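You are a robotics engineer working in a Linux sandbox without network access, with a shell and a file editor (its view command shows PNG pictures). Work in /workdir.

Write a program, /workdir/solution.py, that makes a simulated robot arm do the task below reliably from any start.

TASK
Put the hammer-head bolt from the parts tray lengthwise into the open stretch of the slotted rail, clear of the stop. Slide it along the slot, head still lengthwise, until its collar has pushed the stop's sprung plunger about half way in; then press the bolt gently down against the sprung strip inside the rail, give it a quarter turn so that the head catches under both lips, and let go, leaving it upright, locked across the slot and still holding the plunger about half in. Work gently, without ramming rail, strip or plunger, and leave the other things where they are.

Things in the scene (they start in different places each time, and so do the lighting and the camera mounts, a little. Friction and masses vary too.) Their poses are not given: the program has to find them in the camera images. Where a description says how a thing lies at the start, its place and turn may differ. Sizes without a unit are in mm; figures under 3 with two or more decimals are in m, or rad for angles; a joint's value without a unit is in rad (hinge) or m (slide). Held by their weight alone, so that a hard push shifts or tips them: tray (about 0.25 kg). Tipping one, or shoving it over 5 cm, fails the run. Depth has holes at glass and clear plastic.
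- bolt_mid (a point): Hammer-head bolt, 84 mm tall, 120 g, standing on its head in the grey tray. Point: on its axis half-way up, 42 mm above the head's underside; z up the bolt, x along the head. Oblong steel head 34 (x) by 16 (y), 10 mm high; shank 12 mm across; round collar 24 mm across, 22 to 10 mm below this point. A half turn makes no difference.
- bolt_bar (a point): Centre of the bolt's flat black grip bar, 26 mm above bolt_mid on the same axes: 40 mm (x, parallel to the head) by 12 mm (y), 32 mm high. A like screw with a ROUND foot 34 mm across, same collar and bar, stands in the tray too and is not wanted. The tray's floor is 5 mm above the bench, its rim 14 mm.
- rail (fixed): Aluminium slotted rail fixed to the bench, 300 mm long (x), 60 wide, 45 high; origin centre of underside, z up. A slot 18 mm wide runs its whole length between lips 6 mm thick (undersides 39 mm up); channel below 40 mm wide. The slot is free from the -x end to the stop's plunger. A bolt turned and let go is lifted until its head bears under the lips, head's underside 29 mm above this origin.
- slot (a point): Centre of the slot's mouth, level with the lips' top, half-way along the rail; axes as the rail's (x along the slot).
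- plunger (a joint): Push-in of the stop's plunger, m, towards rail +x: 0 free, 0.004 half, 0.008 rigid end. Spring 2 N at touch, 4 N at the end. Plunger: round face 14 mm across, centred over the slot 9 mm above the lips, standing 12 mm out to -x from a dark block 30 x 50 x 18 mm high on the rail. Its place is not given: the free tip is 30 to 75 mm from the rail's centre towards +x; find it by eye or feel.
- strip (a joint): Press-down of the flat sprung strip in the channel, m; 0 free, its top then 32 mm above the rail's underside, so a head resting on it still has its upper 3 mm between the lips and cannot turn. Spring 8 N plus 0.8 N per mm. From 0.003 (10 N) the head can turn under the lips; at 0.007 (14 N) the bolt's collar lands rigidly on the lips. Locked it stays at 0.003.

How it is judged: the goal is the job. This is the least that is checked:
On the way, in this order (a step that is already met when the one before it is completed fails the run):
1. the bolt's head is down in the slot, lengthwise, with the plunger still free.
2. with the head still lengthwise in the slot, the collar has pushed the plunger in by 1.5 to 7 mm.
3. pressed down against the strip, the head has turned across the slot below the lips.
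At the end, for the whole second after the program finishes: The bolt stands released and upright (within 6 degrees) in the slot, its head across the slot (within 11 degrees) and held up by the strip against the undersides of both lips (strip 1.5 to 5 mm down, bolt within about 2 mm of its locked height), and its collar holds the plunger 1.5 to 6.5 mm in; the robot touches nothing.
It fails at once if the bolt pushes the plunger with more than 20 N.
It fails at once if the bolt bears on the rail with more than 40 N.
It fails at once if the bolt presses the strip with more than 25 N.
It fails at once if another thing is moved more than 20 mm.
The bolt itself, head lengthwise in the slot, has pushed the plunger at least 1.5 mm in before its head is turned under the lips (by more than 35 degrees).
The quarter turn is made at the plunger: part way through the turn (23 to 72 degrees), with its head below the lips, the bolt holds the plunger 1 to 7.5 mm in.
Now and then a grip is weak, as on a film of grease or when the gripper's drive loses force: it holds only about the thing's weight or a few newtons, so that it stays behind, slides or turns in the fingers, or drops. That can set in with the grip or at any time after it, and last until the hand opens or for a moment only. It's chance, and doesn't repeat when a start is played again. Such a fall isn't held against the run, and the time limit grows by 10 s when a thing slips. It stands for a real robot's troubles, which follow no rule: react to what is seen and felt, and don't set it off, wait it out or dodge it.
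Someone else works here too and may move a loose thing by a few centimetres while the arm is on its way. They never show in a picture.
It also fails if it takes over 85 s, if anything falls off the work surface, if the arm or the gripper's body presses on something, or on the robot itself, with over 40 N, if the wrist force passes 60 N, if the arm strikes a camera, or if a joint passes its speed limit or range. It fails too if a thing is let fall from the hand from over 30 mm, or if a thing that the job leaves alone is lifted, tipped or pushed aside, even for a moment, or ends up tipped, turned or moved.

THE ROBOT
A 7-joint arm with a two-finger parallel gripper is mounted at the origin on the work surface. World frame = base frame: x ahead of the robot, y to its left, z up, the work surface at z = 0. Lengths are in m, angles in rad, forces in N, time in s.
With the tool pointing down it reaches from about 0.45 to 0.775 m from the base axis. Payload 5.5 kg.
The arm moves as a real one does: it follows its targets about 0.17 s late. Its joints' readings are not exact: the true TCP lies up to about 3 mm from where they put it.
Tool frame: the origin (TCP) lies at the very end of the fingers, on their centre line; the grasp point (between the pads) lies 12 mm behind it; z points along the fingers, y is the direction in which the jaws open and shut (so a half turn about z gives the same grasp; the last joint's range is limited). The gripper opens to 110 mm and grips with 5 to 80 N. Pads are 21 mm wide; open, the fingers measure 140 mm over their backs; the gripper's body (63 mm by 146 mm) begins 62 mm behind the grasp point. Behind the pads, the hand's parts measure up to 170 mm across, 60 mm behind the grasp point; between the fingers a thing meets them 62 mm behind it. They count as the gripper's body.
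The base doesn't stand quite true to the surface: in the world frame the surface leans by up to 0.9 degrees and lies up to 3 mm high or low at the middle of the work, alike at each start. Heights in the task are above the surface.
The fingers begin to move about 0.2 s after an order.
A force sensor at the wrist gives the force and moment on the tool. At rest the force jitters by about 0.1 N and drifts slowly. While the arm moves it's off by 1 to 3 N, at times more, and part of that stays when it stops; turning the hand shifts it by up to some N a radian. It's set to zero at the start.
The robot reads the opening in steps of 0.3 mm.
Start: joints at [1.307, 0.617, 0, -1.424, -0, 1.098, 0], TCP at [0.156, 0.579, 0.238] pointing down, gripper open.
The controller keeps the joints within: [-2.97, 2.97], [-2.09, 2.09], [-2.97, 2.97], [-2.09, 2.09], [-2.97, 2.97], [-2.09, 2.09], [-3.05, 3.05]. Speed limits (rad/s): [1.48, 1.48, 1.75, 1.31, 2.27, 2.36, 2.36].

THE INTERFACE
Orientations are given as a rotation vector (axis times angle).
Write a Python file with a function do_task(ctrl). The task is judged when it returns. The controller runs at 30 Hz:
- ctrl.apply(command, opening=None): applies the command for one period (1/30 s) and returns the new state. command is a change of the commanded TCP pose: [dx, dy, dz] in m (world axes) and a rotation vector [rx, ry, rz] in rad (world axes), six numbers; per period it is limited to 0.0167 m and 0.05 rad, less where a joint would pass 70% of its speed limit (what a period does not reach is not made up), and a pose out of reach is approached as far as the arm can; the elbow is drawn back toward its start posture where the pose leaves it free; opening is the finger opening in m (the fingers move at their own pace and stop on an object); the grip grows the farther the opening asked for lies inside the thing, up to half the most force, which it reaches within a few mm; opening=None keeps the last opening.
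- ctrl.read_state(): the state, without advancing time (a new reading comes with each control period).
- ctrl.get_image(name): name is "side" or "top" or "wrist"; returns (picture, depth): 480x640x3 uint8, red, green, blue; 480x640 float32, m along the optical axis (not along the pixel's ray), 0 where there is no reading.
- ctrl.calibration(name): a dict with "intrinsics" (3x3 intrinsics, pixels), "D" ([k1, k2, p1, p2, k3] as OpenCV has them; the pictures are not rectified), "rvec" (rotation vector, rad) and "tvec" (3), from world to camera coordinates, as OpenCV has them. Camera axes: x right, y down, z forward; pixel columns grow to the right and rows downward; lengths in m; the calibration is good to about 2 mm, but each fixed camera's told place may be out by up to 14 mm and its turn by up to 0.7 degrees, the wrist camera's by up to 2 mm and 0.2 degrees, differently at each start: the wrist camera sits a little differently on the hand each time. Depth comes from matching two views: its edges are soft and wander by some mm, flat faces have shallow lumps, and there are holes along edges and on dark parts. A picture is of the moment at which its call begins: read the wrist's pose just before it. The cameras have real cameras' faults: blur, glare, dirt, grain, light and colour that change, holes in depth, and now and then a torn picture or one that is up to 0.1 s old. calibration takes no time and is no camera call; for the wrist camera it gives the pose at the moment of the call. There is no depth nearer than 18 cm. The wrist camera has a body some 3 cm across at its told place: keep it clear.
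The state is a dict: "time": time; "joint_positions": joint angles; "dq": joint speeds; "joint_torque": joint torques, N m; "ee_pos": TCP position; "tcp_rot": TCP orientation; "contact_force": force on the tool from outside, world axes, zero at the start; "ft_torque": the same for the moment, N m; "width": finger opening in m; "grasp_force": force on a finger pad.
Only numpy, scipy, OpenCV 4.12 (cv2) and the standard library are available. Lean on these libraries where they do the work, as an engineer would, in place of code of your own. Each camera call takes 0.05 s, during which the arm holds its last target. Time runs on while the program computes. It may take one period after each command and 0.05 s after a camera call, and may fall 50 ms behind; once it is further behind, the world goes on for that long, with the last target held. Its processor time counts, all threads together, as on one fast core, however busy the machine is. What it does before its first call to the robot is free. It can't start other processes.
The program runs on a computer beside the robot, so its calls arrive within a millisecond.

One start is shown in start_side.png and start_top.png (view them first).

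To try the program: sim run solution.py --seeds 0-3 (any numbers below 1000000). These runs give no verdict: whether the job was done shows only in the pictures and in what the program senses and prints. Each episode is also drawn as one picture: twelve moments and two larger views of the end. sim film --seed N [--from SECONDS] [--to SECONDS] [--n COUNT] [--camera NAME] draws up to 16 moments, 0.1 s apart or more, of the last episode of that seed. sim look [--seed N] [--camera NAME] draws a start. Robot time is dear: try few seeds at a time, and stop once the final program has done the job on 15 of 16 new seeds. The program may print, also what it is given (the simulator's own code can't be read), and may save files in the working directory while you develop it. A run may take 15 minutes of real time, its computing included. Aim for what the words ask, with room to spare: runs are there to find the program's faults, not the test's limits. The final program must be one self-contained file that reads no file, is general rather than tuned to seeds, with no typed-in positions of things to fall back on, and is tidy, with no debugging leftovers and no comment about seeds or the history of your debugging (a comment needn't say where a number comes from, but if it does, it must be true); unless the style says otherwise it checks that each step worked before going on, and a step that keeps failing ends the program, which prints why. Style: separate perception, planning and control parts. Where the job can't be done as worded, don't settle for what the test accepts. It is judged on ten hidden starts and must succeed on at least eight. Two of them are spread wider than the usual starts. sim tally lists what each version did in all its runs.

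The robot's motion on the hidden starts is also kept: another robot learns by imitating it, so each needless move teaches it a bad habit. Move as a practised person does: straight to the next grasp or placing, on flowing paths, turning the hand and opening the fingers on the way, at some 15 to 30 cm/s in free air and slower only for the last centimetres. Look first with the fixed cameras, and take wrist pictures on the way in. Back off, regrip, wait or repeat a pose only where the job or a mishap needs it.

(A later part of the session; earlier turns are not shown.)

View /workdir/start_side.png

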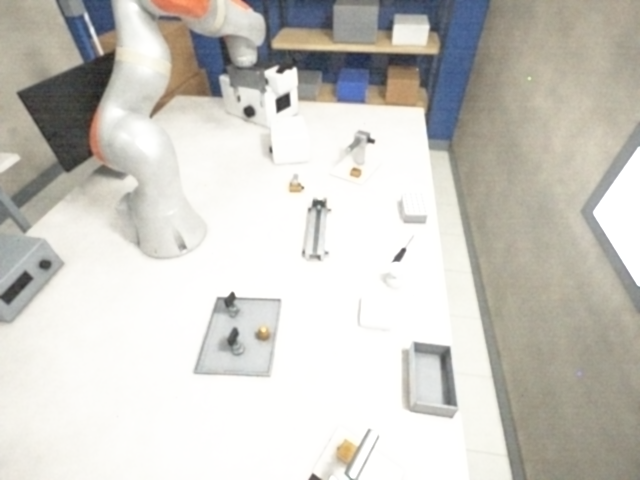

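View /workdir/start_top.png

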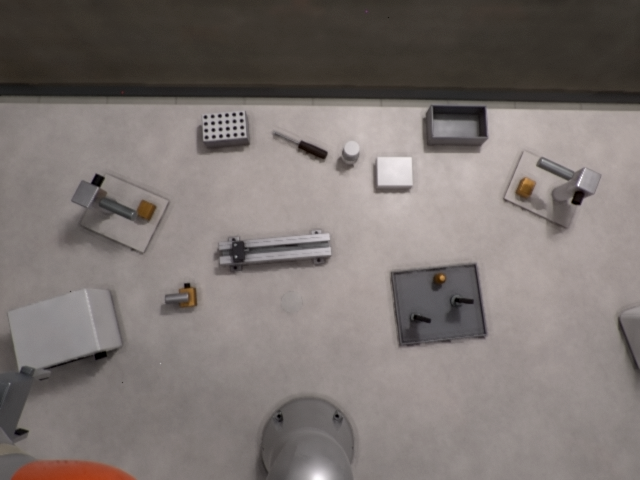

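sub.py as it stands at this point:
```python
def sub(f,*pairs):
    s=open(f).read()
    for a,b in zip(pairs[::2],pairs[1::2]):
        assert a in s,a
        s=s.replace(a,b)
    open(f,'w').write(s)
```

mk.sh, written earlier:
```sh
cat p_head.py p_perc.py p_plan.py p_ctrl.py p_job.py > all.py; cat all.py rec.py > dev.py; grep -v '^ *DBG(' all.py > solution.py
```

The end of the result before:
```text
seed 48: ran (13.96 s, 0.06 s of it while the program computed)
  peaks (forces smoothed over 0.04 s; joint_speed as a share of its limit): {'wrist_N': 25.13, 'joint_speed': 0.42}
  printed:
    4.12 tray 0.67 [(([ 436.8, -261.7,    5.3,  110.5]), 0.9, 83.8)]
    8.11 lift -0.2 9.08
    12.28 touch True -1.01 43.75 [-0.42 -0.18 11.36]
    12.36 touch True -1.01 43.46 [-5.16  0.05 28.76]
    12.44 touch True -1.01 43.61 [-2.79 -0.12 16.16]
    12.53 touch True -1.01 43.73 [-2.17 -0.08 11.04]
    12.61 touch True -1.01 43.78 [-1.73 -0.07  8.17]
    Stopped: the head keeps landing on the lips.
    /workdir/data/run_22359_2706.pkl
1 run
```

```bash
cd /workdir && cat p_job.py && cat exp.py
```

```bash
cd /workdir && cat p_ctrl.py && cat p_head.py && sim tally | tail -30
```

```text
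# --------------------------------------------------------------------------------------
# The job
# --------------------------------------------------------------------------------------

class Job:
    ATTEMPTS = 6
    APPROACH_OPENING = 60 * MM
    GRASP_OPENING = 32 * MM

    def __init__(self, ctrl):
        self.arm = Arm(ctrl)
        self.eyes = Eyes(ctrl, self.arm)
        self.slot = None
        self.tall = None
        self.last_place = None       # where the bolt was last seen or held

    def run(self):
        """Do the job; returns the locked bolt as last seen."""
        survey = self.look_round()
        bolt = self.fly_to_tray(survey)
        for _ in range(self.ATTEMPTS):
            trouble = None
            try:
                self.work_on(bolt)
            except Mishap as mishap:
                trouble = str(mishap)
            bolt = self.let_go_and_look()
            shortfall = self.slot.shortfall(bolt)
            if shortfall is None:
                return bolt
            trouble = trouble or shortfall
            print(f"{self.arm.state['time']:.1f} s: {trouble}; taking the bolt again")
        raise GiveUp(f"the bolt is not locked after {self.ATTEMPTS} attempts: {trouble}")

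    def work_on(self, bolt):
        """All the steps that are left, from wherever the bolt stands."""
        bolt = self.reach_for(bolt)
        self.take_hold()
        if not self.slot.contains(bolt):
            self.lift(bolt)
            rest = self.seat(sag=self.carry())
        else:
            rest = self.slot.held_at(self.arm.goal)[2]
        if self.slot.twist(self.arm.goal[3]) < np.radians(8):
            push = self.slide(rest)
        else:
            rest, push = rest + STRIP_TOP - LOCKED_HEIGHT, PUSH
        self.press(push, rest)
        self.turn(push, rest)

    # -- finding things ------------------------------------------------------------------

    def look_round(self):
        """Find rail and screws from above, and calibrate the wrist camera on the open fingers."""
        best = None
        for _ in range(4):
            best = survey_bench(self.eyes.fixed("top")) or best
            if best is not None and len(best.screws) == 2:
                break
        if best is None:
            raise GiveUp("the top camera does not show the rail and a screw")
        self.eyes.bench, self.slot, self.tall = best.bench, Slot(best.stop), best.tall
        for _ in range(4):                               # the told mount serves if the pads stay unclear
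            error = camera_mount_error(self.eyes.wrist())
            if error is not None:
                self.eyes.mount_error = error
                break
        return best

    def fly_to_tray(self, survey):
        """Head for the screws, and tell the bolt from the other as soon as one is in view."""
        arm, eyes = self.arm, self.eyes
        middle = np.mean(survey.screws, axis=0)
        yaw = np.mean([reachable_yaw(foot[3], foot, self.slot.yaw) for foot in survey.screws])
        arm.move(viewpoint(survey.bench, middle, LOOK_HEIGHT, yaw), 0.24, ramp=0.7, swing=True)
        ends = np.array([[foot[:3], foot[:3] + [0, 0, BOLT_HEIGHT]] for foot in survey.screws])
        arm.run(until=lambda: arm.time_left < 1.4 and eyes.sees(ends).reshape(-1, 2).all(1).any())
        for tries in range(10):
            screws = find_screws(eyes.wrist(), eyes.bench, middle, 0.16)
            DBG('tray', arm.time_left, screws)
            bolt = choose_bolt(screws, survey.screws)
            if bolt is not None:
                eyes.rescale(np.mean([screw.tallness for screw in screws]), BOLT_HEIGHT)
                return bolt
            if tries in (5, 7):                          # the feet are hidden: look from another side
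                yaw += 0.8 * np.sign(neutral_yaw(middle) - yaw)
                arm.move(viewpoint(survey.bench, middle, SEARCH_HEIGHT, yaw), 0.15)
                arm.run()
            arm.wait(0.25)
        raise GiveUp("no screw in the tray shows a hammer head")

    def sight_bolt(self, near, reach):
        """The standing hammer-head bolt near a place, from a wrist picture, or None."""
        screws = find_screws(self.eyes.wrist(), self.eyes.bench, near, reach)
        DBG('sight', screws)
        screws = [screw for screw in screws if screw.oblong > -0.3 or self.slot.contains(screw)]
        return min(screws, default=None,
                   key=lambda screw: np.linalg.norm(screw.pose[:2] - near[:2]) - 0.04 * screw.oblong)

    def sight_stop(self, view):
        """Update the slot from a wrist picture; returns how far that moved it (height counts less), or None."""
        found = find_stop(view, self.eyes.bench, self.slot.stop)
        if found is None:
            DBG('no stop')
            return None
        stop, block_top = found
        self.eyes.rescale(block_top, BLOCK_TOP)
        before, self.slot = self.slot, Slot(stop)
        DBG('stop', local(before.origin, self.slot.origin[:3])*1e3, np.degrees(stop[3]), block_top*1e3, before.held_at(view.hand)*1e3)
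        return np.linalg.norm((self.slot.hand(ENTRY, 0) - before.hand(ENTRY, 0))[:3] * [1, 1, 0.4])

    def let_go_and_look(self):
        """Open the hand, draw it up and see where the bolt stands."""
        arm, eyes = self.arm, self.eyes
        near = self.last_place
        height = eyes.bench.height(near[:3])
        arm.release(self.APPROACH_OPENING if height > 0.02 else self.GRASP_OPENING)     # the tray is crowded
        if height < LIP_TOP + 0.01 and np.linalg.norm(arm.goal[:2] - near[:2]) < 0.015:
            arm.move(shifted(arm.goal, z=max(near[2] + HOVER_HEIGHT - arm.goal[2], 0)), 0.16, ramp=0.4)
            arm.run(lead=0.3)
            arm.opening = self.APPROACH_OPENING
            arm.run(settle=0.1)
            for _ in range(2):
                bolt = self.sight_bolt(near, 0.06)
                if bolt is not None:
                    DBG('FINAL', local(self.slot.origin, bolt.pose[:3])*1e3, bolt.height*1e3, np.degrees(self.slot.twist(bolt.pose[3])))
                    return bolt
                arm.wait(0.1)
        return self.search(near)

    def search(self, near):
        """Look for the bolt from higher up, and stand it on its head if it has fallen over."""
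        arm, eyes = self.arm, self.eyes
        for ahead, aside in ((0, 0), (0, 0), (0, 0), (0.13, 0), (-0.12, 0), (0.04, 0.13), (0.04, -0.13)):
            yaw = reachable_yaw(arm.goal[3], near, arm.goal[3])
            pose = shifted(viewpoint(eyes.bench, near, SEARCH_HEIGHT, yaw), ahead, aside)
            arm.move(np.r_[arm.goal[:2], pose[2], arm.goal[3:]], 0.16)
            arm.move(pose, 0.16, delay=max(arm.time_left - 0.7, 0), spin=0.6)
            arm.run(lead=0.3)
            arm.opening = FULL_OPENING
            arm.run(settle=0.3)
            view, centre = eyes.wrist(), shifted(pose, x=-0.05)
            for bolt in find_screws(view, eyes.bench, centre, 0.2):
                if bolt.oblong > 0.3 or self.slot.contains(bolt):
                    return bolt
            points = view.cloud(step=2).reshape(-1, 3)
            points = points[np.isfinite(points[:, 2])]
            lying = find_lying_bolt(points, eyes.bench, centre)
            DBG('lying', lying)
            if lying is None:
                continue
            out_of_sight = self.tall[~eyes.sees(self.tall)]
            plan = plan_righting(*lying, np.vstack([points, out_of_sight]), eyes.bench, arm.goal)
            DBG('plan', plan and (plan.pick, plan.put))
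            if plan is None:
                raise GiveUp("the bolt has fallen over where the hand cannot stand it up")
            near = self.set_right(plan)
            bolt = self.sight_bolt(near, 0.04)
            if bolt is not None:
                return bolt
        raise GiveUp("the bolt is not to be seen standing or lying flat near where it was lost")

    def set_right(self, plan):
        """Carry out a righting plan; returns the place where the bolt should now be."""
        arm = self.arm
        arm.opening = plan.OPENING
        arm.move(plan.above_pick, 0.15, spin=0.6)
        arm.run(settle=0.3)
        arm.tare()
        arm.move(shifted(plan.pick, z=0.02), 0.06, ramp=0.3)
        arm.move(plan.pick, 0.02, ramp=0.2, delay=arm.time_left - 0.25)
        if arm.run(until=lambda: np.linalg.norm(arm.wrench()[:3]) > 6, settle=0.2):
            arm.halt()
        width = arm.grip()
        DBG('lying grip', width, arm.wrench(), (arm.pose-plan.pick)*1e3)
        if width is None or abs(width - 2 * BAR_HALF[0]) > 3 * MM:
            arm.release(plan.OPENING)
            arm.move(plan.above_pick, 0.1)
            arm.run()
            return plan.pick
        arm.move(plan.raised, 0.15)
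        arm.move(plan.above_put, 0.15, delay=arm.time_left - 0.5, spin=0.6)
        arm.move(plan.put + [0, 0, 0.01, 0, 0, 0], 0.1, delay=arm.time_left - 0.4)
        arm.run(settle=0.3)
        if not arm.holds:
            arm.opening = plan.OPENING
            return plan.spot
        arm.tare()
        arm.move(plan.put - [0, 0, 0.008, 0, 0, 0], 0.01, ramp=0.2)
        arm.feel_down(3)
        DBG('stood', arm.wrench(), (arm.pose-plan.put)*1e3, arm.state['joint_positions'])
        arm.release(self.APPROACH_OPENING)
        arm.move(plan.withdrawn, 0.1, ramp=0.4)
        arm.move(plan.hover, 0.12, delay=arm.time_left - 0.25, spin=0.6)
        arm.run(settle=0.3)
        return plan.spot

    # -- picking up ----------------------------------------------------------------------

    def reach_for(self, bolt):
        """Bring the open fingers round the bar, following the bolt in wrist pictures."""
        arm = self.arm

        def over(screw, height):
            return hand_over(screw.pose, height, arm.goal[3], spare=0.0)

        in_slot = self.slot.contains(bolt)
        hover = over(bolt, HOVER_HEIGHT) if in_slot else hand_over(bolt.pose, HOVER_HEIGHT, self.slot.yaw)
        for _ in range(3):
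            arm.move(hover, 0.2, at_least=arm.time_left)
            if arm.time_left > 0.6:
                arm.run(lead=0.5)
                bolt = self.sight_bolt(bolt.pose, 0.07) or bolt
                arm.move(over(bolt, HOVER_HEIGHT), 0.1, ramp=0.3, at_least=arm.time_left)
            arm.opening = self.APPROACH_OPENING
            arm.run(lead=0.22)
            arm.move(over(bolt, GRIP_HEIGHT), 0.11)
            arm.wait(0.5)
            seen = self.sight_bolt(bolt.pose, 0.07)
            bolt = seen or bolt
            self.last_place = bolt.pose
            grasp = over(bolt, GRIP_HEIGHT)
            if seen and np.linalg.norm((grasp - arm.goal)[:2]) < 8 * MM and abs(grasp[3] - arm.goal[3]) < 0.25:
                break
            arm.coast()
            hover = over(bolt, HOVER_HEIGHT)
        else:
            raise Mishap("the bolt is not where it was seen")
        arm.move(grasp, 0.04, ramp=0.2)
        arm.opening = self.GRASP_OPENING
        arm.trim()
        arm.tare()
        if arm.run(until=lambda: arm.wrench()[2] > 7):
            arm.halt()
            raise Mishap("a finger landed on something")
        return bolt

    def take_hold(self):
        """Close on the bar; a grip that does not come up to force is made once more."""
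        self.arm.wait(0.07)
        self.arm.tare()
        width = self.arm.grip()
        if width is None and self.arm.state["width"] > 8 * MM:
            self.arm.release(self.GRASP_OPENING)
            width = self.arm.grip()
        if width is None or abs(width - 2 * BAR_HALF[1]) > 2 * MM:
            raise Mishap("the fingers have no firm hold of the bar")

    def lift(self, bolt):
        """Start upward and check on the way that the bolt comes along."""
        arm = self.arm
        start = arm.goal
        arm.move(shifted(start, z=12 * MM), 0.04, ramp=0.25)
        arm.move(shifted(start, z=max(CARRY_HEIGHT - bolt.height, 0.05)), 0.18, ramp=0.45, delay=0.3)
        arm.wait(0.5)
        sag = sag_in_hand(self.eyes.wrist())
        DBG('lift', sag*1e3, (arm.pose[2]-start[2])*1e3)
        if sag < 3 * MM and not arm.run(until=lambda: not arm.holds, lead=0.45):
            return
        arm.halt()
        arm.wait(0.3)
        if arm.state["width"] > 8 * MM:
            gap = arm.goal[2] - start[2] - sag_in_hand(self.eyes.wrist())
            arm.tare()
            arm.move(shifted(arm.goal, z=-max(gap - MM, 0)), 0.02, ramp=0.2)
            arm.feel_down(4)
        raise Mishap("the bolt stayed behind in the fingers")

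    # -- into the slot -------------------------------------------------------------------

    def keep_going(self, seconds, until=lambda: False):
        """Go on for a time with the bolt in the air, and stop if it drops."""
        arm = self.arm
        trail = deque([arm.pose], maxlen=3)
        for _ in range(round(seconds / TICK)):
            arm.tick()
            trail.append(arm.pose)
            if not arm.holds or until():
                break
        self.last_place = shifted(trail[0], z=-GRIP_HEIGHT)
        if not arm.holds:
            arm.coast()
            raise Mishap("the bolt fell from the fingers")

    def carry(self):
        """Swing over to the slot and come down toward it, until two pictures agree on the stop.

        Returns how low the bolt hangs in the fingers.
        """
        arm, eyes = self.arm, self.eyes
        over = self.slot.hand(ENTRY, AIM_HEIGHT)
        arm.move(np.r_[over[:2], arm.goal[2], over[3:]], 0.25, ramp=0.6, swing=True)
        arrival = arm.time_left
        arm.move(over, 0.1, delay=max(arrival - 0.6, 0), at_least=1.3)
        self.keep_going(arrival - 0.6)
        self.keep_going(0.7, until=lambda: eyes.sees(self.slot.stop[:3] + [0, 0, BLOCK_TOP]).all())
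        self.sight_stop(eyes.wrist())
        arm.move(self.slot.hand(ENTRY, AIM_HEIGHT), 0.1, ramp=0.25, at_least=0.4)
        self.keep_going(0.7)
        arm.trim()
        sure = 0
        for _ in range(10):
            view = eyes.wrist()
            moved = self.sight_stop(view)
            if moved is not None:
                arm.move(self.slot.hand(ENTRY, AIM_HEIGHT), 0.05, ramp=0.2, at_least=0.3)
                sure += 1
                if sure >= 2 and moved < 0.6 * MM:
                    return np.clip(sag_in_hand(view), -8 * MM, 18 * MM)
            self.keep_going(0.13)
        raise GiveUp("the wrist camera does not show the stop clearly")

    def seat(self, sag):
        """Lower the head into the slot until it feels the strip; returns the height of that."""
        arm, slot = self.arm, self.slot
        arm.tare()
        for side in np.array([0, 1, -1, 2, -2]) * MM:
            arm.move(slot.hand(ENTRY, LIP_TOP + sag + 4 * MM, side=side), 0.05, ramp=0.25)
            arm.move(slot.hand(ENTRY, STRIP_TOP + sag - 4 * MM, side=side), 0.013, ramp=0.2,
                     delay=max(arm.time_left - 0.2, 0) + 0.4 * (side != 0))
            touched = arm.feel_down(4)
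            height = slot.held_at(arm.pose)[2]
            DBG('touch', touched, sag*1e3, height*1e3, arm.wrench()[:3])
            self.last_place = shifted(slot.origin, x=ENTRY, z=STRIP_TOP)
            if not touched:
                raise Mishap("the bolt gave way in the fingers at the strip")
            if sag < 4 * MM and height - sag < STRIP_TOP + 4 * MM:
                self.slot = Slot(shifted(slot.stop, y=side))
                return height
            if height - sag_in_hand(self.eyes.wrist()) < STRIP_TOP + 7 * MM:
                self.unload()
                raise Mishap("the bolt has slid down in the fingers")
        raise GiveUp("the head keeps landing on the lips")

    # -- locking -------------------------------------------------------------------------

    def plunger_force(self, samples=1):
        """The push on the collar along the slot; the moment shows it more finely than the force."""
        return self.arm.wrench(samples)[3:] @ rotation(self.slot.stop)[:, 1] / SENSOR_LEVER

    def unload(self):
        """Rise until the strip no longer pushes on the bolt."""
        arm = self.arm
        arm.move(shifted(arm.goal, z=PRESS + MM), 0.008, ramp=0.1)
        arm.run(until=lambda: arm.wrench()[2] < 1.5, settle=0.2)
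        arm.halt()

    def back_off(self, why):
        """Leave the bolt where it can stand by itself, off the plunger if lengthwise; ends in a Mishap."""
        arm, slot = self.arm, self.slot
        arm.halt()
        push, _, height = slot.held_at(arm.goal)
        if slot.twist(arm.goal[3]) < np.radians(20):
            lengthwise = arm.goal[3] + wrap(slot.yaw - arm.goal[3], np.pi)
            arm.move(slot.hand(push, height, lengthwise), 0.01, ramp=0.2, spin=0.5)
            arm.run(settle=0.1)
            self.unload()
            push = min(push - 6 * MM, -8 * MM)
            arm.move(slot.hand(push, slot.held_at(arm.goal)[2], lengthwise), 0.02, ramp=0.2)
            arm.run(settle=0.1)
        self.last_place = shifted(slot.origin, x=push, z=STRIP_TOP)
        raise Mishap(why)

    def slide(self, rest):
        """Slide up to the plunger and push it half way in from where it is felt; returns the push."""
        arm, slot = self.arm, self.slot
        yaw = arm.goal[3] + wrap(slot.yaw - arm.goal[3], np.pi)
        height = rest + GLIDE
        arm.move(slot.hand(slot.held_at(arm.goal)[0], height, yaw), 0.02, ramp=0.1)
        arm.move(slot.hand(-5 * MM, height, yaw), 0.04, ramp=0.3, delay=0.1, at_least=0.6)
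        arm.move(slot.hand(PUSH - 2 * MM, height, yaw), 0.009, ramp=0.2, delay=arm.time_left - 0.25)

        def strained():
            return np.linalg.norm(arm.wrench(2)[:2]) > 9

        if arm.wait(0.55, until=strained):
            self.back_off("the head jams in the slot")
        arm.tare()
        felt = arm.run(until=lambda: self.plunger_force() > 1.1 or strained(), settle=0.2)
        touch = slot.held_at(arm.pose)[0] - 0.2 * MM         # it is felt within the last period
        DBG('plunger', felt, touch*1e3)
        if not felt or abs(touch) > 2 * MM:
            self.back_off("the plunger is not felt where the collar should meet it")
        push = touch + PUSH
        arm.move(slot.hand(push, height, yaw), 0.009, ramp=0.1)
        jammed = arm.run(until=strained, settle=0.1)
        DBG('pushed', self.plunger_force(3), arm.wrench(3)@np.kron(np.eye(2),rotation(slot.stop)))
        if jammed or not 2.1 < self.plunger_force(3) < 5.5:
            self.back_off("the plunger does not push back as it should")
        return push

    def press(self, push, rest):
        """Press the head down against the strip until it is below the lips."""
        arm, slot = self.arm, self.slot
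        loaded = min(slot.held_at(arm.goal)[2], rest) - 1.2 * MM

        def amiss():
            force = arm.wrench(2)[2]
            return force > 19 or (force < 6 and slot.held_at(arm.pose)[2] < loaded)

        arm.move(slot.hand(push, rest - PRESS, arm.goal[3]), 0.009, ramp=0.2)
        bad = arm.run(until=amiss, settle=0.17)
        DBG('pressed', bad, arm.wrench(3)@np.kron(np.eye(2),rotation(slot.stop)))
        if bad or arm.wrench(3)[2] < 9:
            self.back_off("the bolt does not hold the strip down")

    def turn(self, push, rest):
        """Turn the pressed head across the slot and ease it up toward the lips."""
        arm, slot = self.arm, self.slot
        across = slot.across_yaw(arm.goal[3])
        arm.move(slot.hand(push, rest - PRESS, across), 0.008, ramp=0.45, spin=1.0)
        arm.move(slot.hand(push, rest - EASED, across), 0.005, ramp=0.15, delay=max(arm.time_left - 0.25, 0))

        def amiss():
            wrench = arm.wrench(2)
            return not 6 < wrench[2] < 20 or np.linalg.norm(wrench[:2]) > 22 or abs(wrench[5]) > 0.3

        bad = arm.run(until=amiss, settle=0.07)
        DBG('turned', bad, np.degrees(slot.twist(arm.pose[3])), arm.wrench(3)@np.kron(np.eye(2),rotation(slot.stop)))
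        if bad:
            self.back_off("the head does not turn freely under the lips")
        self.last_place = shifted(slot.origin, x=push, z=LOCKED_HEIGHT)


def do_task(ctrl):
    try:
        job = Job(ctrl)
        bolt = job.run()
        print(f"Done: the head is locked {np.degrees(job.slot.twist(bolt.pose[3])):.0f} degrees across the slot, "
              f"{bolt.height / MM:.1f} mm up, with the plunger {job.slot.place_of(bolt)[0] / MM:.1f} mm in.")
    except GiveUp as reason:
        print(f"Stopped: {reason}.")
_s=Job.seat
def _s2(self,sag):
    self.slot=Slot(shifted(self.slot.stop,y=.0022)); return _s(self,sag)
Job.seat=_s2
```

```text
# --------------------------------------------------------------------------------------
# Control
# --------------------------------------------------------------------------------------

class Stroke:
    """A displacement with smooth ramps up and down; overlapping strokes add up."""

    def __init__(self, start, change, duration, ramp, delay, swing):
        self.start, self.change, self.duration, self.swing = start, change, duration, swing
        self.ramp = min(ramp / duration, 0.5)
        self.clock = -delay

    def offset(self, ahead=0.0):
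        u = min(max((self.clock + ahead) / self.duration, 0.0), 1.0)
        v = min(u, 1 - u)
        r = min(v / self.ramp, 1.0)
        share = (self.ramp * (r ** 3 - r ** 4 / 2) + max(v - self.ramp, 0.0)) / (1 - self.ramp)
        share = share if u < 0.5 else 1 - share
        offset = share * self.change
        if self.swing:                                   # round the base, not across it
            first = complex(*self.start[:2])
            spot = first * (complex(*(self.start + self.change)[:2]) / first) ** share - first
            offset[:2] = spot.real, spot.imag
        return offset


class Follower:
    """Predicts the hand's pose from the targets sent, to notice way that the controller cut off."""

    DELAY, LAG = 0.069, 0.087        # fitted to the arm's recorded response

    def __init__(self, time, pose):
        self.times, self.targets = deque([time], maxlen=8), deque([pose], maxlen=8)
        self.expected = pose
        self.wary_until = time

    def lost_way(self, time, target, pose):
        """Take in one period; returns how far the controller's target is from ours."""
        period = time - self.times[-1]
        self.times.append(time)
        self.targets.append(target)
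        heard = [np.interp(time - self.DELAY - period / 2, self.times, axis) for axis in np.transpose(self.targets)]
        self.expected = heard + (self.expected - heard) * np.exp(-period / self.LAG)
        error = pose - self.expected
        weights = [1, 1, 1, 0.1, 0.1, 0.1]
        excess = np.linalg.norm(error * weights) - 0.03 * np.linalg.norm((target - pose) * weights)
        if excess > 1.8 * MM:
            self.wary_until = time + 1.0
        if time >= self.wary_until or excess < 0.3 * MM:
            return np.zeros(6)
        self.expected = pose
        self.targets = deque((sent + error for sent in self.targets), maxlen=8)
        return error


class Arm:
    """Moves the hand along overlapping strokes and keeps its senses."""

    def __init__(self, ctrl):
        self.ctrl = ctrl
        self.state = ctrl.read_state()
        self.sent = np.zeros(6)
        self.sent = self.pose
        self.goal = self.sent.copy()
        self.follower = Follower(self.state["time"], self.sent)
        self.strokes = []
        self.opening = None
        self.wrenches = deque([np.zeros(6)], maxlen=6)
        self.pad_forces = deque([0.0], maxlen=3)
        self.zero = np.zeros(6)

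    @property
    def pose(self):
        """The measured hand pose."""
        tool = Rotation.from_rotvec(self.state["tcp_rot"]).as_matrix()
        yaw, b, a = Rotation.from_matrix(tool @ FLIP).as_euler("zyx")
        return np.r_[self.state["ee_pos"], self.sent[3] + wrap(yaw - self.sent[3]), b, a]

    @property
    def time_left(self):
        return max([stroke.duration - stroke.clock for stroke in self.strokes], default=0.0)

    @property
    def holds(self):
        """Whether the closed fingers have something between them."""
        return self.state["width"] > 8 * MM and max(self.pad_forces) > 0.05

    def wrench(self, samples=1):
        """Mean outside force and moment on the hand since the last tare, in world axes."""
        return np.mean(list(self.wrenches)[-samples:], axis=0) - self.zero

    def tare(self):
        self.zero = np.mean(self.wrenches, axis=0)

    def trim(self):
        """For the next moment, in free air, make up even a little lost way."""
        self.follower.wary_until = self.state["time"] + 0.8

    def move(self, goal, speed, ramp=0.5, delay=0.0, at_least=0.0, spin=1.25, swing=False):
        """Add the stroke that takes the hand on from its present goal to a new one."""
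        change = goal - self.goal
        cruise = max(np.linalg.norm(change[:3]) / speed, np.linalg.norm(change[3:]) / spin)
        duration = max(cruise + ramp if cruise > ramp else 2 * np.sqrt(cruise * ramp), at_least, 0.15)
        self.strokes.append(Stroke(self.goal, change, duration, ramp, delay, swing))
        self.goal = goal.copy()

    def halt(self):
        """Drop all strokes and hold the pose the hand is in."""
        self.strokes, self.goal = [], self.pose

    def coast(self):
        """Drop all strokes and let the hand glide to the last target sent."""
        self.strokes, self.goal = [], self.sent.copy()

    def _target(self, ahead):
        return self.goal + sum(stroke.offset(ahead) - stroke.change for stroke in self.strokes)

    def tick(self):
        """One control period. The strokes slow down together where the wrist could not follow."""
        target = self._target(TICK)
        step = target - self.sent
        swung = np.angle(complex(*target[:2]) / complex(*self.sent[:2]))
        load = max(np.linalg.norm(step[:3]) / 0.0125, np.linalg.norm(step[3:]) / 0.048,
                   abs(step[3] - swung) / 0.05, 1.0)
        target = self.sent + step / load
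        for stroke in self.strokes:
            stroke.clock += TICK / load
        self.strokes = [stroke for stroke in self.strokes if stroke.clock < stroke.duration]
        turn = Rotation.from_matrix(rotation(target) @ rotation(self.sent).T).as_rotvec()
        self.state = self.ctrl.apply(np.r_[target[:3] - self.sent[:3], turn], self.opening)
        self.sent = target + self.follower.lost_way(self.state["time"], target, self.pose)
        self.wrenches.append(np.r_[self.state["contact_force"], self.state["ft_torque"]])
        self.pad_forces.append(self.state["grasp_force"])

    def run(self, until=None, lead=0.0, settle=0.0):
        """Go on until `lead` before or `settle` after the strokes end; True if `until` came first."""
        rest = round(settle / TICK)
        while self.time_left > lead or rest > 0:
            if not self.strokes:
                rest -= 1
            self.tick()
            if until is not None and until():
                return True
        return False

    def wait(self, seconds, until=None):
        """Go on for a time; True if `until` came first."""
        for _ in range(round(seconds / TICK)):
            self.tick()
            if until is not None and until():
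                return True
        return False

    def feel_down(self, threshold):
        """Follow the strokes until the held thing is pushed up (True) or lost, and halt there."""
        stopped = self.run(until=lambda: self.wrench()[2] > threshold or not self.holds, settle=0.2)
        if stopped:
            self.halt()
        return stopped and self.holds

    def grip(self):
        """Close the fingers; returns the opening at which they gripped firmly, or None."""
        self.opening = 0.0
        firm = self.wait(1.0, until=lambda: self.state["grasp_force"] > 25)
        self.wait(0.07)
        return self.state["width"] if firm else None

    def release(self, opening):
        """Open the fingers and wait until they are clear of what they held."""
        self.opening = opening
        clear = min(self.state["width"] + 12 * MM, opening - 2 * MM)
        self.wait(1.0, until=lambda: self.state["width"] > clear)


class Eyes:
    """Takes pictures and keeps the wrist camera's calibration and the bench's plane."""

    def __init__(self, ctrl, arm):
        self.ctrl, self.arm = ctrl, arm
        self.mount_error = np.zeros(3)
        self.depth_scale = 1.0
        self.bench = None

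    def fixed(self, name):
        return View(Camera(self.ctrl.calibration(name)), *self.ctrl.get_image(name), None)

    def wrist_camera(self):
        self.arm.state = self.ctrl.read_state()
        return Camera(self.ctrl.calibration("wrist"), rotation(self.arm.pose) @ FLIP @ self.mount_error)

    def wrist(self):
        camera, hand = self.wrist_camera(), self.arm.pose
        colour, depth = self.ctrl.get_image("wrist")
        view = View(camera, colour, depth / self.depth_scale, hand)
        self.bench = fit_bench(view.cloud(step=12), 1.5 * MM) or self.bench
        return view

    def rescale(self, measured, true):
        """Correct the depth's scale from a height that is known."""
        self.depth_scale = np.clip(self.depth_scale * measured / true, 0.975, 1.025)

    def sees(self, points):
        """Which points are in the part of the wrist picture that the hand leaves free."""
        camera = self.wrist_camera()
        x, y, z = ((np.reshape(points, (-1, 3)) - camera.centre) @ camera.rot.T).T
        beyond_fingers = (np.abs(x) < 0.68 * z) & (y > -0.52 * z) & (y < 0.06 * z)
        between_fingers = (x > -0.33 * z) & (x < 0.03 * z) & (y > 0) & (y < 0.29 * z)
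        return beyond_fingers | (between_fingers & (self.arm.state["width"] > 0.1))


"""Lock a hammer-head bolt in a slotted rail, against the stop's sprung plunger.

The file has four parts: perception (pictures to poses), planning (poses to hand
goals), control (smooth, guarded arm motion) and the job that strings them together.

A pose is the 6-vector [x, y, z, yaw, b, a]: a turn by yaw about z, followed by
leans b and a about the world's y and x axes. A hand pose with no lean points
straight down. Units are m, rad, N and s.
"""
from collections import deque
from dataclasses import dataclass
from functools import lru_cache
from itertools import combinations, product

import cv2
import numpy as np
from scipy.ndimage import gaussian_filter1d, map_coordinates
from scipy.optimize import least_squares
from scipy.spatial.transform import Rotation

cv2.setNumThreads(1)

MM = 0.001
TICK = 1 / 30

# Bolt; heights are above the head's underside.
BOLT_HEIGHT = 84 * MM
BAR_HALF = np.array([20, 6, 16]) * MM
BAR_MID = 68 * MM
HEAD_HEIGHT = 10 * MM
COLLAR_RADIUS = 12 * MM
EDGE_RADIUS = 1.2 * MM                   # rounding of the bar's and the block's edges

# Rail; heights are above the bench.
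LIP_TOP = 45 * MM
STRIP_TOP = 32 * MM
LOCKED_HEIGHT = 29 * MM
BLOCK_HALF = np.array([15, 25, 9]) * MM
BLOCK_TOP = 63 * MM
PLUNGER_OUT = 12 * MM
PLUNGER_HALF_IN = 4 * MM

# Hand.
PAD_HALF_WIDTH = 10.5 * MM
FULL_OPENING = 110 * MM
GRIP_HEIGHT = BAR_MID - 12 * MM          # TCP above the head's underside
SENSOR_LEVER = 0.215                     # from the force sensor down to the held bolt's collar
FLIP = np.diag([1.0, -1.0, -1.0])        # tool axes in a hand pose's frame


class Mishap(Exception):
    """A step did not work, but the job can go on from where the bolt now is."""


class GiveUp(Exception):
    """The job cannot go on; the message says why."""


def rotation(pose):
    return Rotation.from_euler("zyx", pose[3:]).as_matrix()


def place(pose, points):
    """Points given in a pose's own frame, in the world."""
    return points @ rotation(pose).T + pose[:3]


def local(pose, points):
    """World points in a pose's own frame."""
    return (points - pose[:3]) @ rotation(pose)


def shifted(pose, x=0.0, y=0.0, z=0.0, yaw=0.0):
    """A pose moved along its own axes and turned about its own z."""
    return np.r_[place(pose, [x, y, z]), pose[3] + yaw, pose[4:]]


def wrap(angle, period=2 * np.pi):
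    return (angle + period / 2) % period - period / 2


versions 1-9: 52 runs
version 10, inj_21.py: 1 runs, on seeds 21; peak wrist force 11 N, highest fall 0 mm, largest shift of a thing to be left alone 0 mm
version 11, inj_22.py: 1 runs, on seeds 22; peak wrist force 2 N, highest fall 74 mm, largest shift of a thing to be left alone 0 mm
version 12, inj_23.py: 1 runs, on seeds 23; peak wrist force 12 N, highest fall 0 mm, largest shift of a thing to be left alone 0 mm
version 13, inj_24.py: 1 runs, on seeds 24; peak wrist force 11 N, highest fall 0 mm, largest shift of a thing to be left alone 0 mm
version 14, inj_25.py: 1 runs, on seeds 25; peak wrist force 12 N, highest fall 0 mm, largest shift of a thing to be left alone 0 mm
version 15, inj_26.py: 1 runs, on seeds 26; peak wrist force 11 N, highest fall 0 mm, largest shift of a thing to be left alone 0 mm
version 16, dev.py: 8 runs, on seeds 30-37; peak wrist force 12 N, highest fall 0 mm, largest shift of a thing to be left alone 0 mm
version 17, dev2.py: 2 runs, on seeds 40-41; peak wrist force 12 N, highest fall 4 mm, largest shift of a thing to be left alone 0 mm
version 18, inj_22.py: 1 runs, on seeds 22; peak wrist force 11 N, highest fall 74 mm, largest shift of a thing to be left alone 0 mm
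version 19, dev2.py: 1 runs, on seeds 41; peak wrist force 11 N, highest fall 0 mm, largest shift of a thing to be left alone 0 mm
version 20, dev.py: 6 runs, on seeds 42-47; peak wrist force 11 N, highest fall 0 mm, largest shift of a thing to be left alone 0 mm
version 21, dev2.py: 1 runs, on seeds 48; peak wrist force 25 N, highest fall 0 mm, largest shift of a thing to be left alone 0 mm
The program as it stands hasn't run.
```

```bash
cd /workdir && python3 - <<'E'
from sub import sub
sub('p_job.py', """            arm.move(slot.hand(ENTRY, STRIP_TOP + sag - 4 * MM, side=side), 0.013, ramp=0.2,
                     delay=max(arm.time_left - 0.2, 0) + 0.4 * (side != 0))
""", """            if side != 0:                                # it has landed on a lip: get clear of that first
                arm.run(settle=0.3)
                arm.tare()
            arm.move(slot.hand(ENTRY, STRIP_TOP + sag - 4 * MM, side=side), 0.012, ramp=0.2,
                     delay=max(arm.time_left - 0.2, 0))
""")
E
sh mk.sh; cat all.py exp.py rec.py > dev2.py; sim run dev2.py --seeds 48 2>&1 | tail -40
```

```text
seed 48: ran (26.77 s)
  peaks (forces smoothed over 0.04 s; joint_speed as a share of its limit): {'wrist_N': 29.44, 'joint_speed': 0.42}
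  printed:
    4.07 tray 0.67 [(([ 437.2, -259.8,    5.3,  112.2]), 0.92, 83.9)]
    5.38 sight [(([ 436.4, -262.1,    5.3,  112.3]), 0.67, 84.2)]
    6.23 sight [(([ 436.3, -260.3,    5.2,  111.5]), 0.77, 84.3)]
    8.08 lift -0.01 9.08
    10.23 stop [10.84 11.51 -0.07] 95.76 63.18 [-75.34  33.69 110.03]
    10.98 stop [-0.23 -0.65  0.75] 95.82 63.0 [-28.27  -0.09  81.06]
    11.17 stop [-0.15  0.07  0.01] 95.75 63.04 [-27.8    0.6   73.06]
    12.28 touch True -0.55 44.03 [-0.77  0.03 11.67]
    13.60 touch True -0.55 44.03 [-1.87  0.19 16.03]
    14.92 touch True -0.55 43.92 [-1.09 -0.18  8.13]
    16.23 touch True -0.55 44.04 [-2.23  0.23 16.63]
    18.65 touch True -0.55 31.08 [-0.72  0.72  7.3 ]
    20.32 plunger True 0.9
    20.85 pushed 3.03 [-2.98  0.24 -0.07 -0.02  0.65 -0.01]
    21.85 pressed False [-3.14  1.91 11.27  0.43  0.73 -0.  ]
    24.05 turned False 89.78 [-3.8   1.33  9.56 -0.07  0.73 -0.  ]
    25.42 sight [(([680.5,  53.3,  29.2,   4.2]), 0.51, 83.7)]
    25.42 FINAL [ 4.2  -0.14 28.91] 28.56 88.44
    Done: the head is locked 88 degrees across the slot, 28.6 mm up, with the plunger 4.2 mm in.
    /workdir/data/run_22415_4083.pkl
seed 48 drawn, picture: /workdir/pics/film_78_48.png
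1 run
```

```bash
cd /workdir && python3 - <<'E'
from sub import sub
sub('p_job.py', """            arm.move(slot.hand(ENTRY, STRIP_TOP + sag - 4 * MM, side=side), 0.012, ramp=0.2,
                     delay=max(arm.time_left - 0.2, 0))
""", """            for level, speed in ((LIP_TOP - 2 * MM, 0.008), (STRIP_TOP - 4 * MM, 0.013)):
                arm.move(slot.hand(ENTRY, level + sag, side=side), speed, ramp=0.2, delay=max(arm.time_left - 0.2, 0))
""")
E
sh mk.sh; awk 'length>120' solution.py; grep -c DBG solution.py; sim run solution.py --seeds 300-303 2>&1 | tail -40
```

```text
0
seed 300: ran (21.25 s, 0.05 s of it while the program computed)
  peaks (forces smoothed over 0.04 s; joint_speed as a share of its limit): {'wrist_N': 11.41, 'joint_speed': 0.38}
  printed:
    Done: the head is locked 90 degrees across the slot, 28.7 mm up, with the plunger 3.7 mm in.
seed 301: ran (26.37 s)
  peaks (forces smoothed over 0.04 s; joint_speed as a share of its limit): {'wrist_N': 11.0, 'joint_speed': 0.54}
  printed:
    10.3 s: the bolt stayed behind in the fingers; taking the bolt again
    Done: the head is locked 89 degrees across the slot, 28.7 mm up, with the plunger 3.8 mm in.
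seed 302: ran (25.5 s)
  peaks (forces smoothed over 0.04 s; joint_speed as a share of its limit): {'wrist_N': 10.98, 'joint_speed': 0.37}
  printed:
    15.6 s: the bolt gave way in the fingers at the strip; taking the bolt again
    Done: the head is locked 90 degrees across the slot, 28.8 mm up, with the plunger 4.1 mm in.
seed 303: ran (21.57 s)
  peaks (forces smoothed over 0.04 s; joint_speed as a share of its limit): {'wrist_N': 11.18, 'joint_speed': 0.44}
  printed:
    Done: the head is locked 89 degrees across the slot, 28.9 mm up, with the plunger 4.0 mm in.
seed 300 drawn, picture: /workdir/pics/film_82_300.png
seed 301 drawn, picture: /workdir/pics/film_82_301.png
seed 302 drawn, picture: /workdir/pics/film_82_302.png
seed 303 drawn, picture: /workdir/pics/film_82_303.png
4 run
```

```bash
cd /workdir && sim run solution.py --seeds 304-309 2>&1 | grep -v drawn
```

View /workdir/pics/film_82_302.png

```text
seed 304: ran (21.85 s)
  peaks (forces smoothed over 0.04 s; joint_speed as a share of its limit): {'wrist_N': 11.19, 'joint_speed': 0.39}
  printed:
    Done: the head is locked 88 degrees across the slot, 28.7 mm up, with the plunger 3.2 mm in.
seed 305: ran (20.52 s, 0.05 s of it while the program computed)
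  peaks (forces smoothed over 0.04 s; joint_speed as a share of its limit): {'wrist_N': 11.31, 'joint_speed': 0.42}
  printed:
    Done: the head is locked 89 degrees across the slot, 28.7 mm up, with the plunger 4.0 mm in.
seed 306: ran (20.98 s, 0.05 s of it while the program computed)
  peaks (forces smoothed over 0.04 s; joint_speed as a share of its limit): {'wrist_N': 11.04, 'joint_speed': 0.48}
  printed:
    Done: the head is locked 89 degrees across the slot, 28.7 mm up, with the plunger 3.0 mm in.
seed 307: ran (21.33 s)
  peaks (forces smoothed over 0.04 s; joint_speed as a share of its limit): {'wrist_N': 10.89, 'joint_speed': 0.48}
  printed:
    Done: the head is locked 90 degrees across the slot, 28.7 mm up, with the plunger 4.2 mm in.
seed 308: ran (21.43 s)
  peaks (forces smoothed over 0.04 s; joint_speed as a share of its limit): {'wrist_N': 11.39, 'joint_speed': 0.49}
  printed:
    Done: the head is locked 89 degrees across the slot, 28.5 mm up, with the plunger 3.8 mm in.
seed 309: ran (20.87 s, 0.05 s of it while the program computed)
  peaks (forces smoothed over 0.04 s; joint_speed as a share of its limit): {'wrist_N': 11.11, 'joint_speed': 0.38}
  printed:
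    Done: the head is locked 89 degrees across the slot, 28.7 mm up, with the plunger 4.4 mm in.
6 run
```

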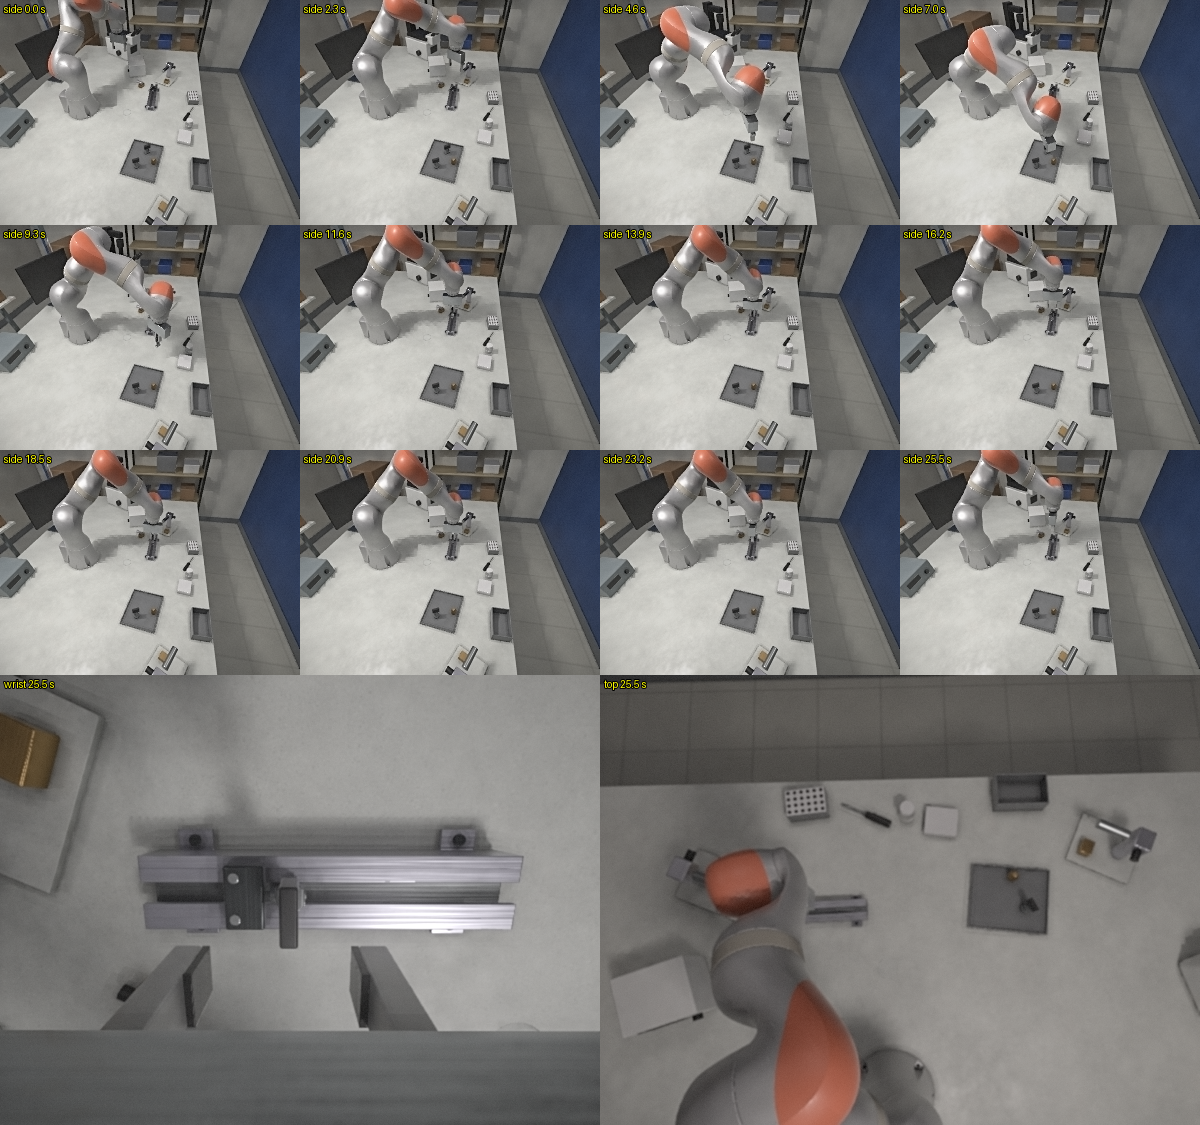

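```bash
cd /workdir && sim run solution.py --seeds 310-315 2>&1; sim tally | tail -4
```

```text
seed 310: ran (21.27 s)
  peaks (forces smoothed over 0.04 s; joint_speed as a share of its limit): {'wrist_N': 11.14, 'joint_speed': 0.47}
  printed:
    Done: the head is locked 88 degrees across the slot, 28.8 mm up, with the plunger 4.5 mm in.
seed 311: ran (21.8 s)
  peaks (forces smoothed over 0.04 s; joint_speed as a share of its limit): {'wrist_N': 11.43, 'joint_speed': 0.46}
  printed:
    Done: the head is locked 90 degrees across the slot, 28.7 mm up, with the plunger 4.8 mm in.
seed 312: ran (25.57 s)
  peaks (forces smoothed over 0.04 s; joint_speed as a share of its limit): {'wrist_N': 11.46, 'joint_speed': 0.38}
  printed:
    9.3 s: the bolt stayed behind in the fingers; taking the bolt again
    Done: the head is locked 89 degrees across the slot, 28.9 mm up, with the plunger 4.3 mm in.
seed 313: ran (20.03 s)
  peaks (forces smoothed over 0.04 s; joint_speed as a share of its limit): {'wrist_N': 11.36, 'joint_speed': 0.41}
  printed:
    Done: the head is locked 90 degrees across the slot, 28.6 mm up, with the plunger 4.1 mm in.
seed 314: ran (21.03 s)
  peaks (forces smoothed over 0.04 s; joint_speed as a share of its limit): {'wrist_N': 11.37, 'joint_speed': 0.42}
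  printed:
    Done: the head is locked 89 degrees across the slot, 28.8 mm up, with the plunger 3.7 mm in.
seed 315: ran (21.23 s)
  peaks (forces smoothed over 0.04 s; joint_speed as a share of its limit): {'wrist_N': 11.8, 'joint_speed': 0.44}
  printed:
    Done: the head is locked 90 degrees across the slot, 28.7 mm up, with the plunger 4.3 mm in.
seed 310 drawn, picture: /workdir/pics/film_94_310.png
seed 311 drawn, picture: /workdir/pics/film_94_311.png
seed 312 drawn, picture: /workdir/pics/film_94_312.png
seed 313 drawn, picture: /workdir/pics/film_94_313.png
seed 314 drawn, picture: /workdir/pics/film_94_314.png
seed 315 drawn, picture: /workdir/pics/film_94_315.png
6 run
version 20, dev.py: 6 runs, on seeds 42-47; peak wrist force 11 N, highest fall 0 mm, largest shift of a thing to be left alone 0 mm
version 21, dev2.py: 1 runs, on seeds 48; peak wrist force 25 N, highest fall 0 mm, largest shift of a thing to be left alone 0 mm
version 22, dev2.py: 1 runs, on seeds 48; peak wrist force 29 N, highest fall 0 mm, largest shift of a thing to be left alone 0 mm
version 23, solution.py as it stands: 16 runs, on seeds 300-315; peak wrist force 12 N, highest fall 0 mm, largest shift of a thing to be left alone 0 mm
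```

View /workdir/pics/film_94_312.png

```bash
cd /workdir && grep -nE "DBG|seed|open\(|pickle" solution.py; sim tally | head -5; wc -l solution.py
```

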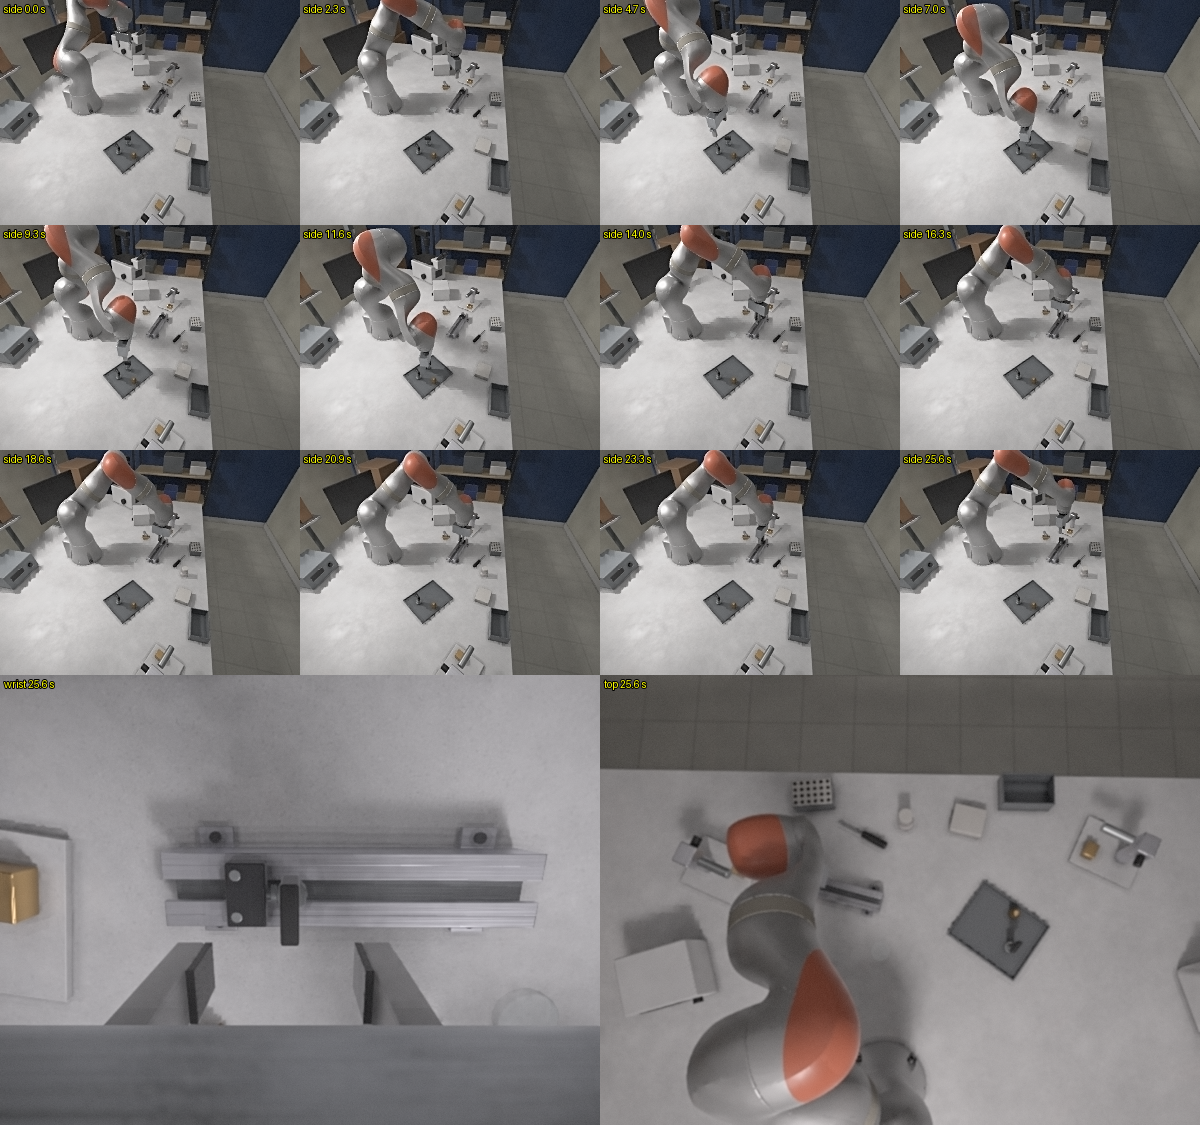

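```text
versions 1-11: 54 runs
version 12, inj_23.py: 1 runs, on seeds 23; peak wrist force 12 N, highest fall 0 mm, largest shift of a thing to be left alone 0 mm
version 13, inj_24.py: 1 runs, on seeds 24; peak wrist force 11 N, highest fall 0 mm, largest shift of a thing to be left alone 0 mm
version 14, inj_25.py: 1 runs, on seeds 25; peak wrist force 12 N, highest fall 0 mm, largest shift of a thing to be left alone 0 mm
version 15, inj_26.py: 1 runs, on seeds 26; peak wrist force 11 N, highest fall 0 mm, largest shift of a thing to be left alone 0 mm
1328 solution.py
```

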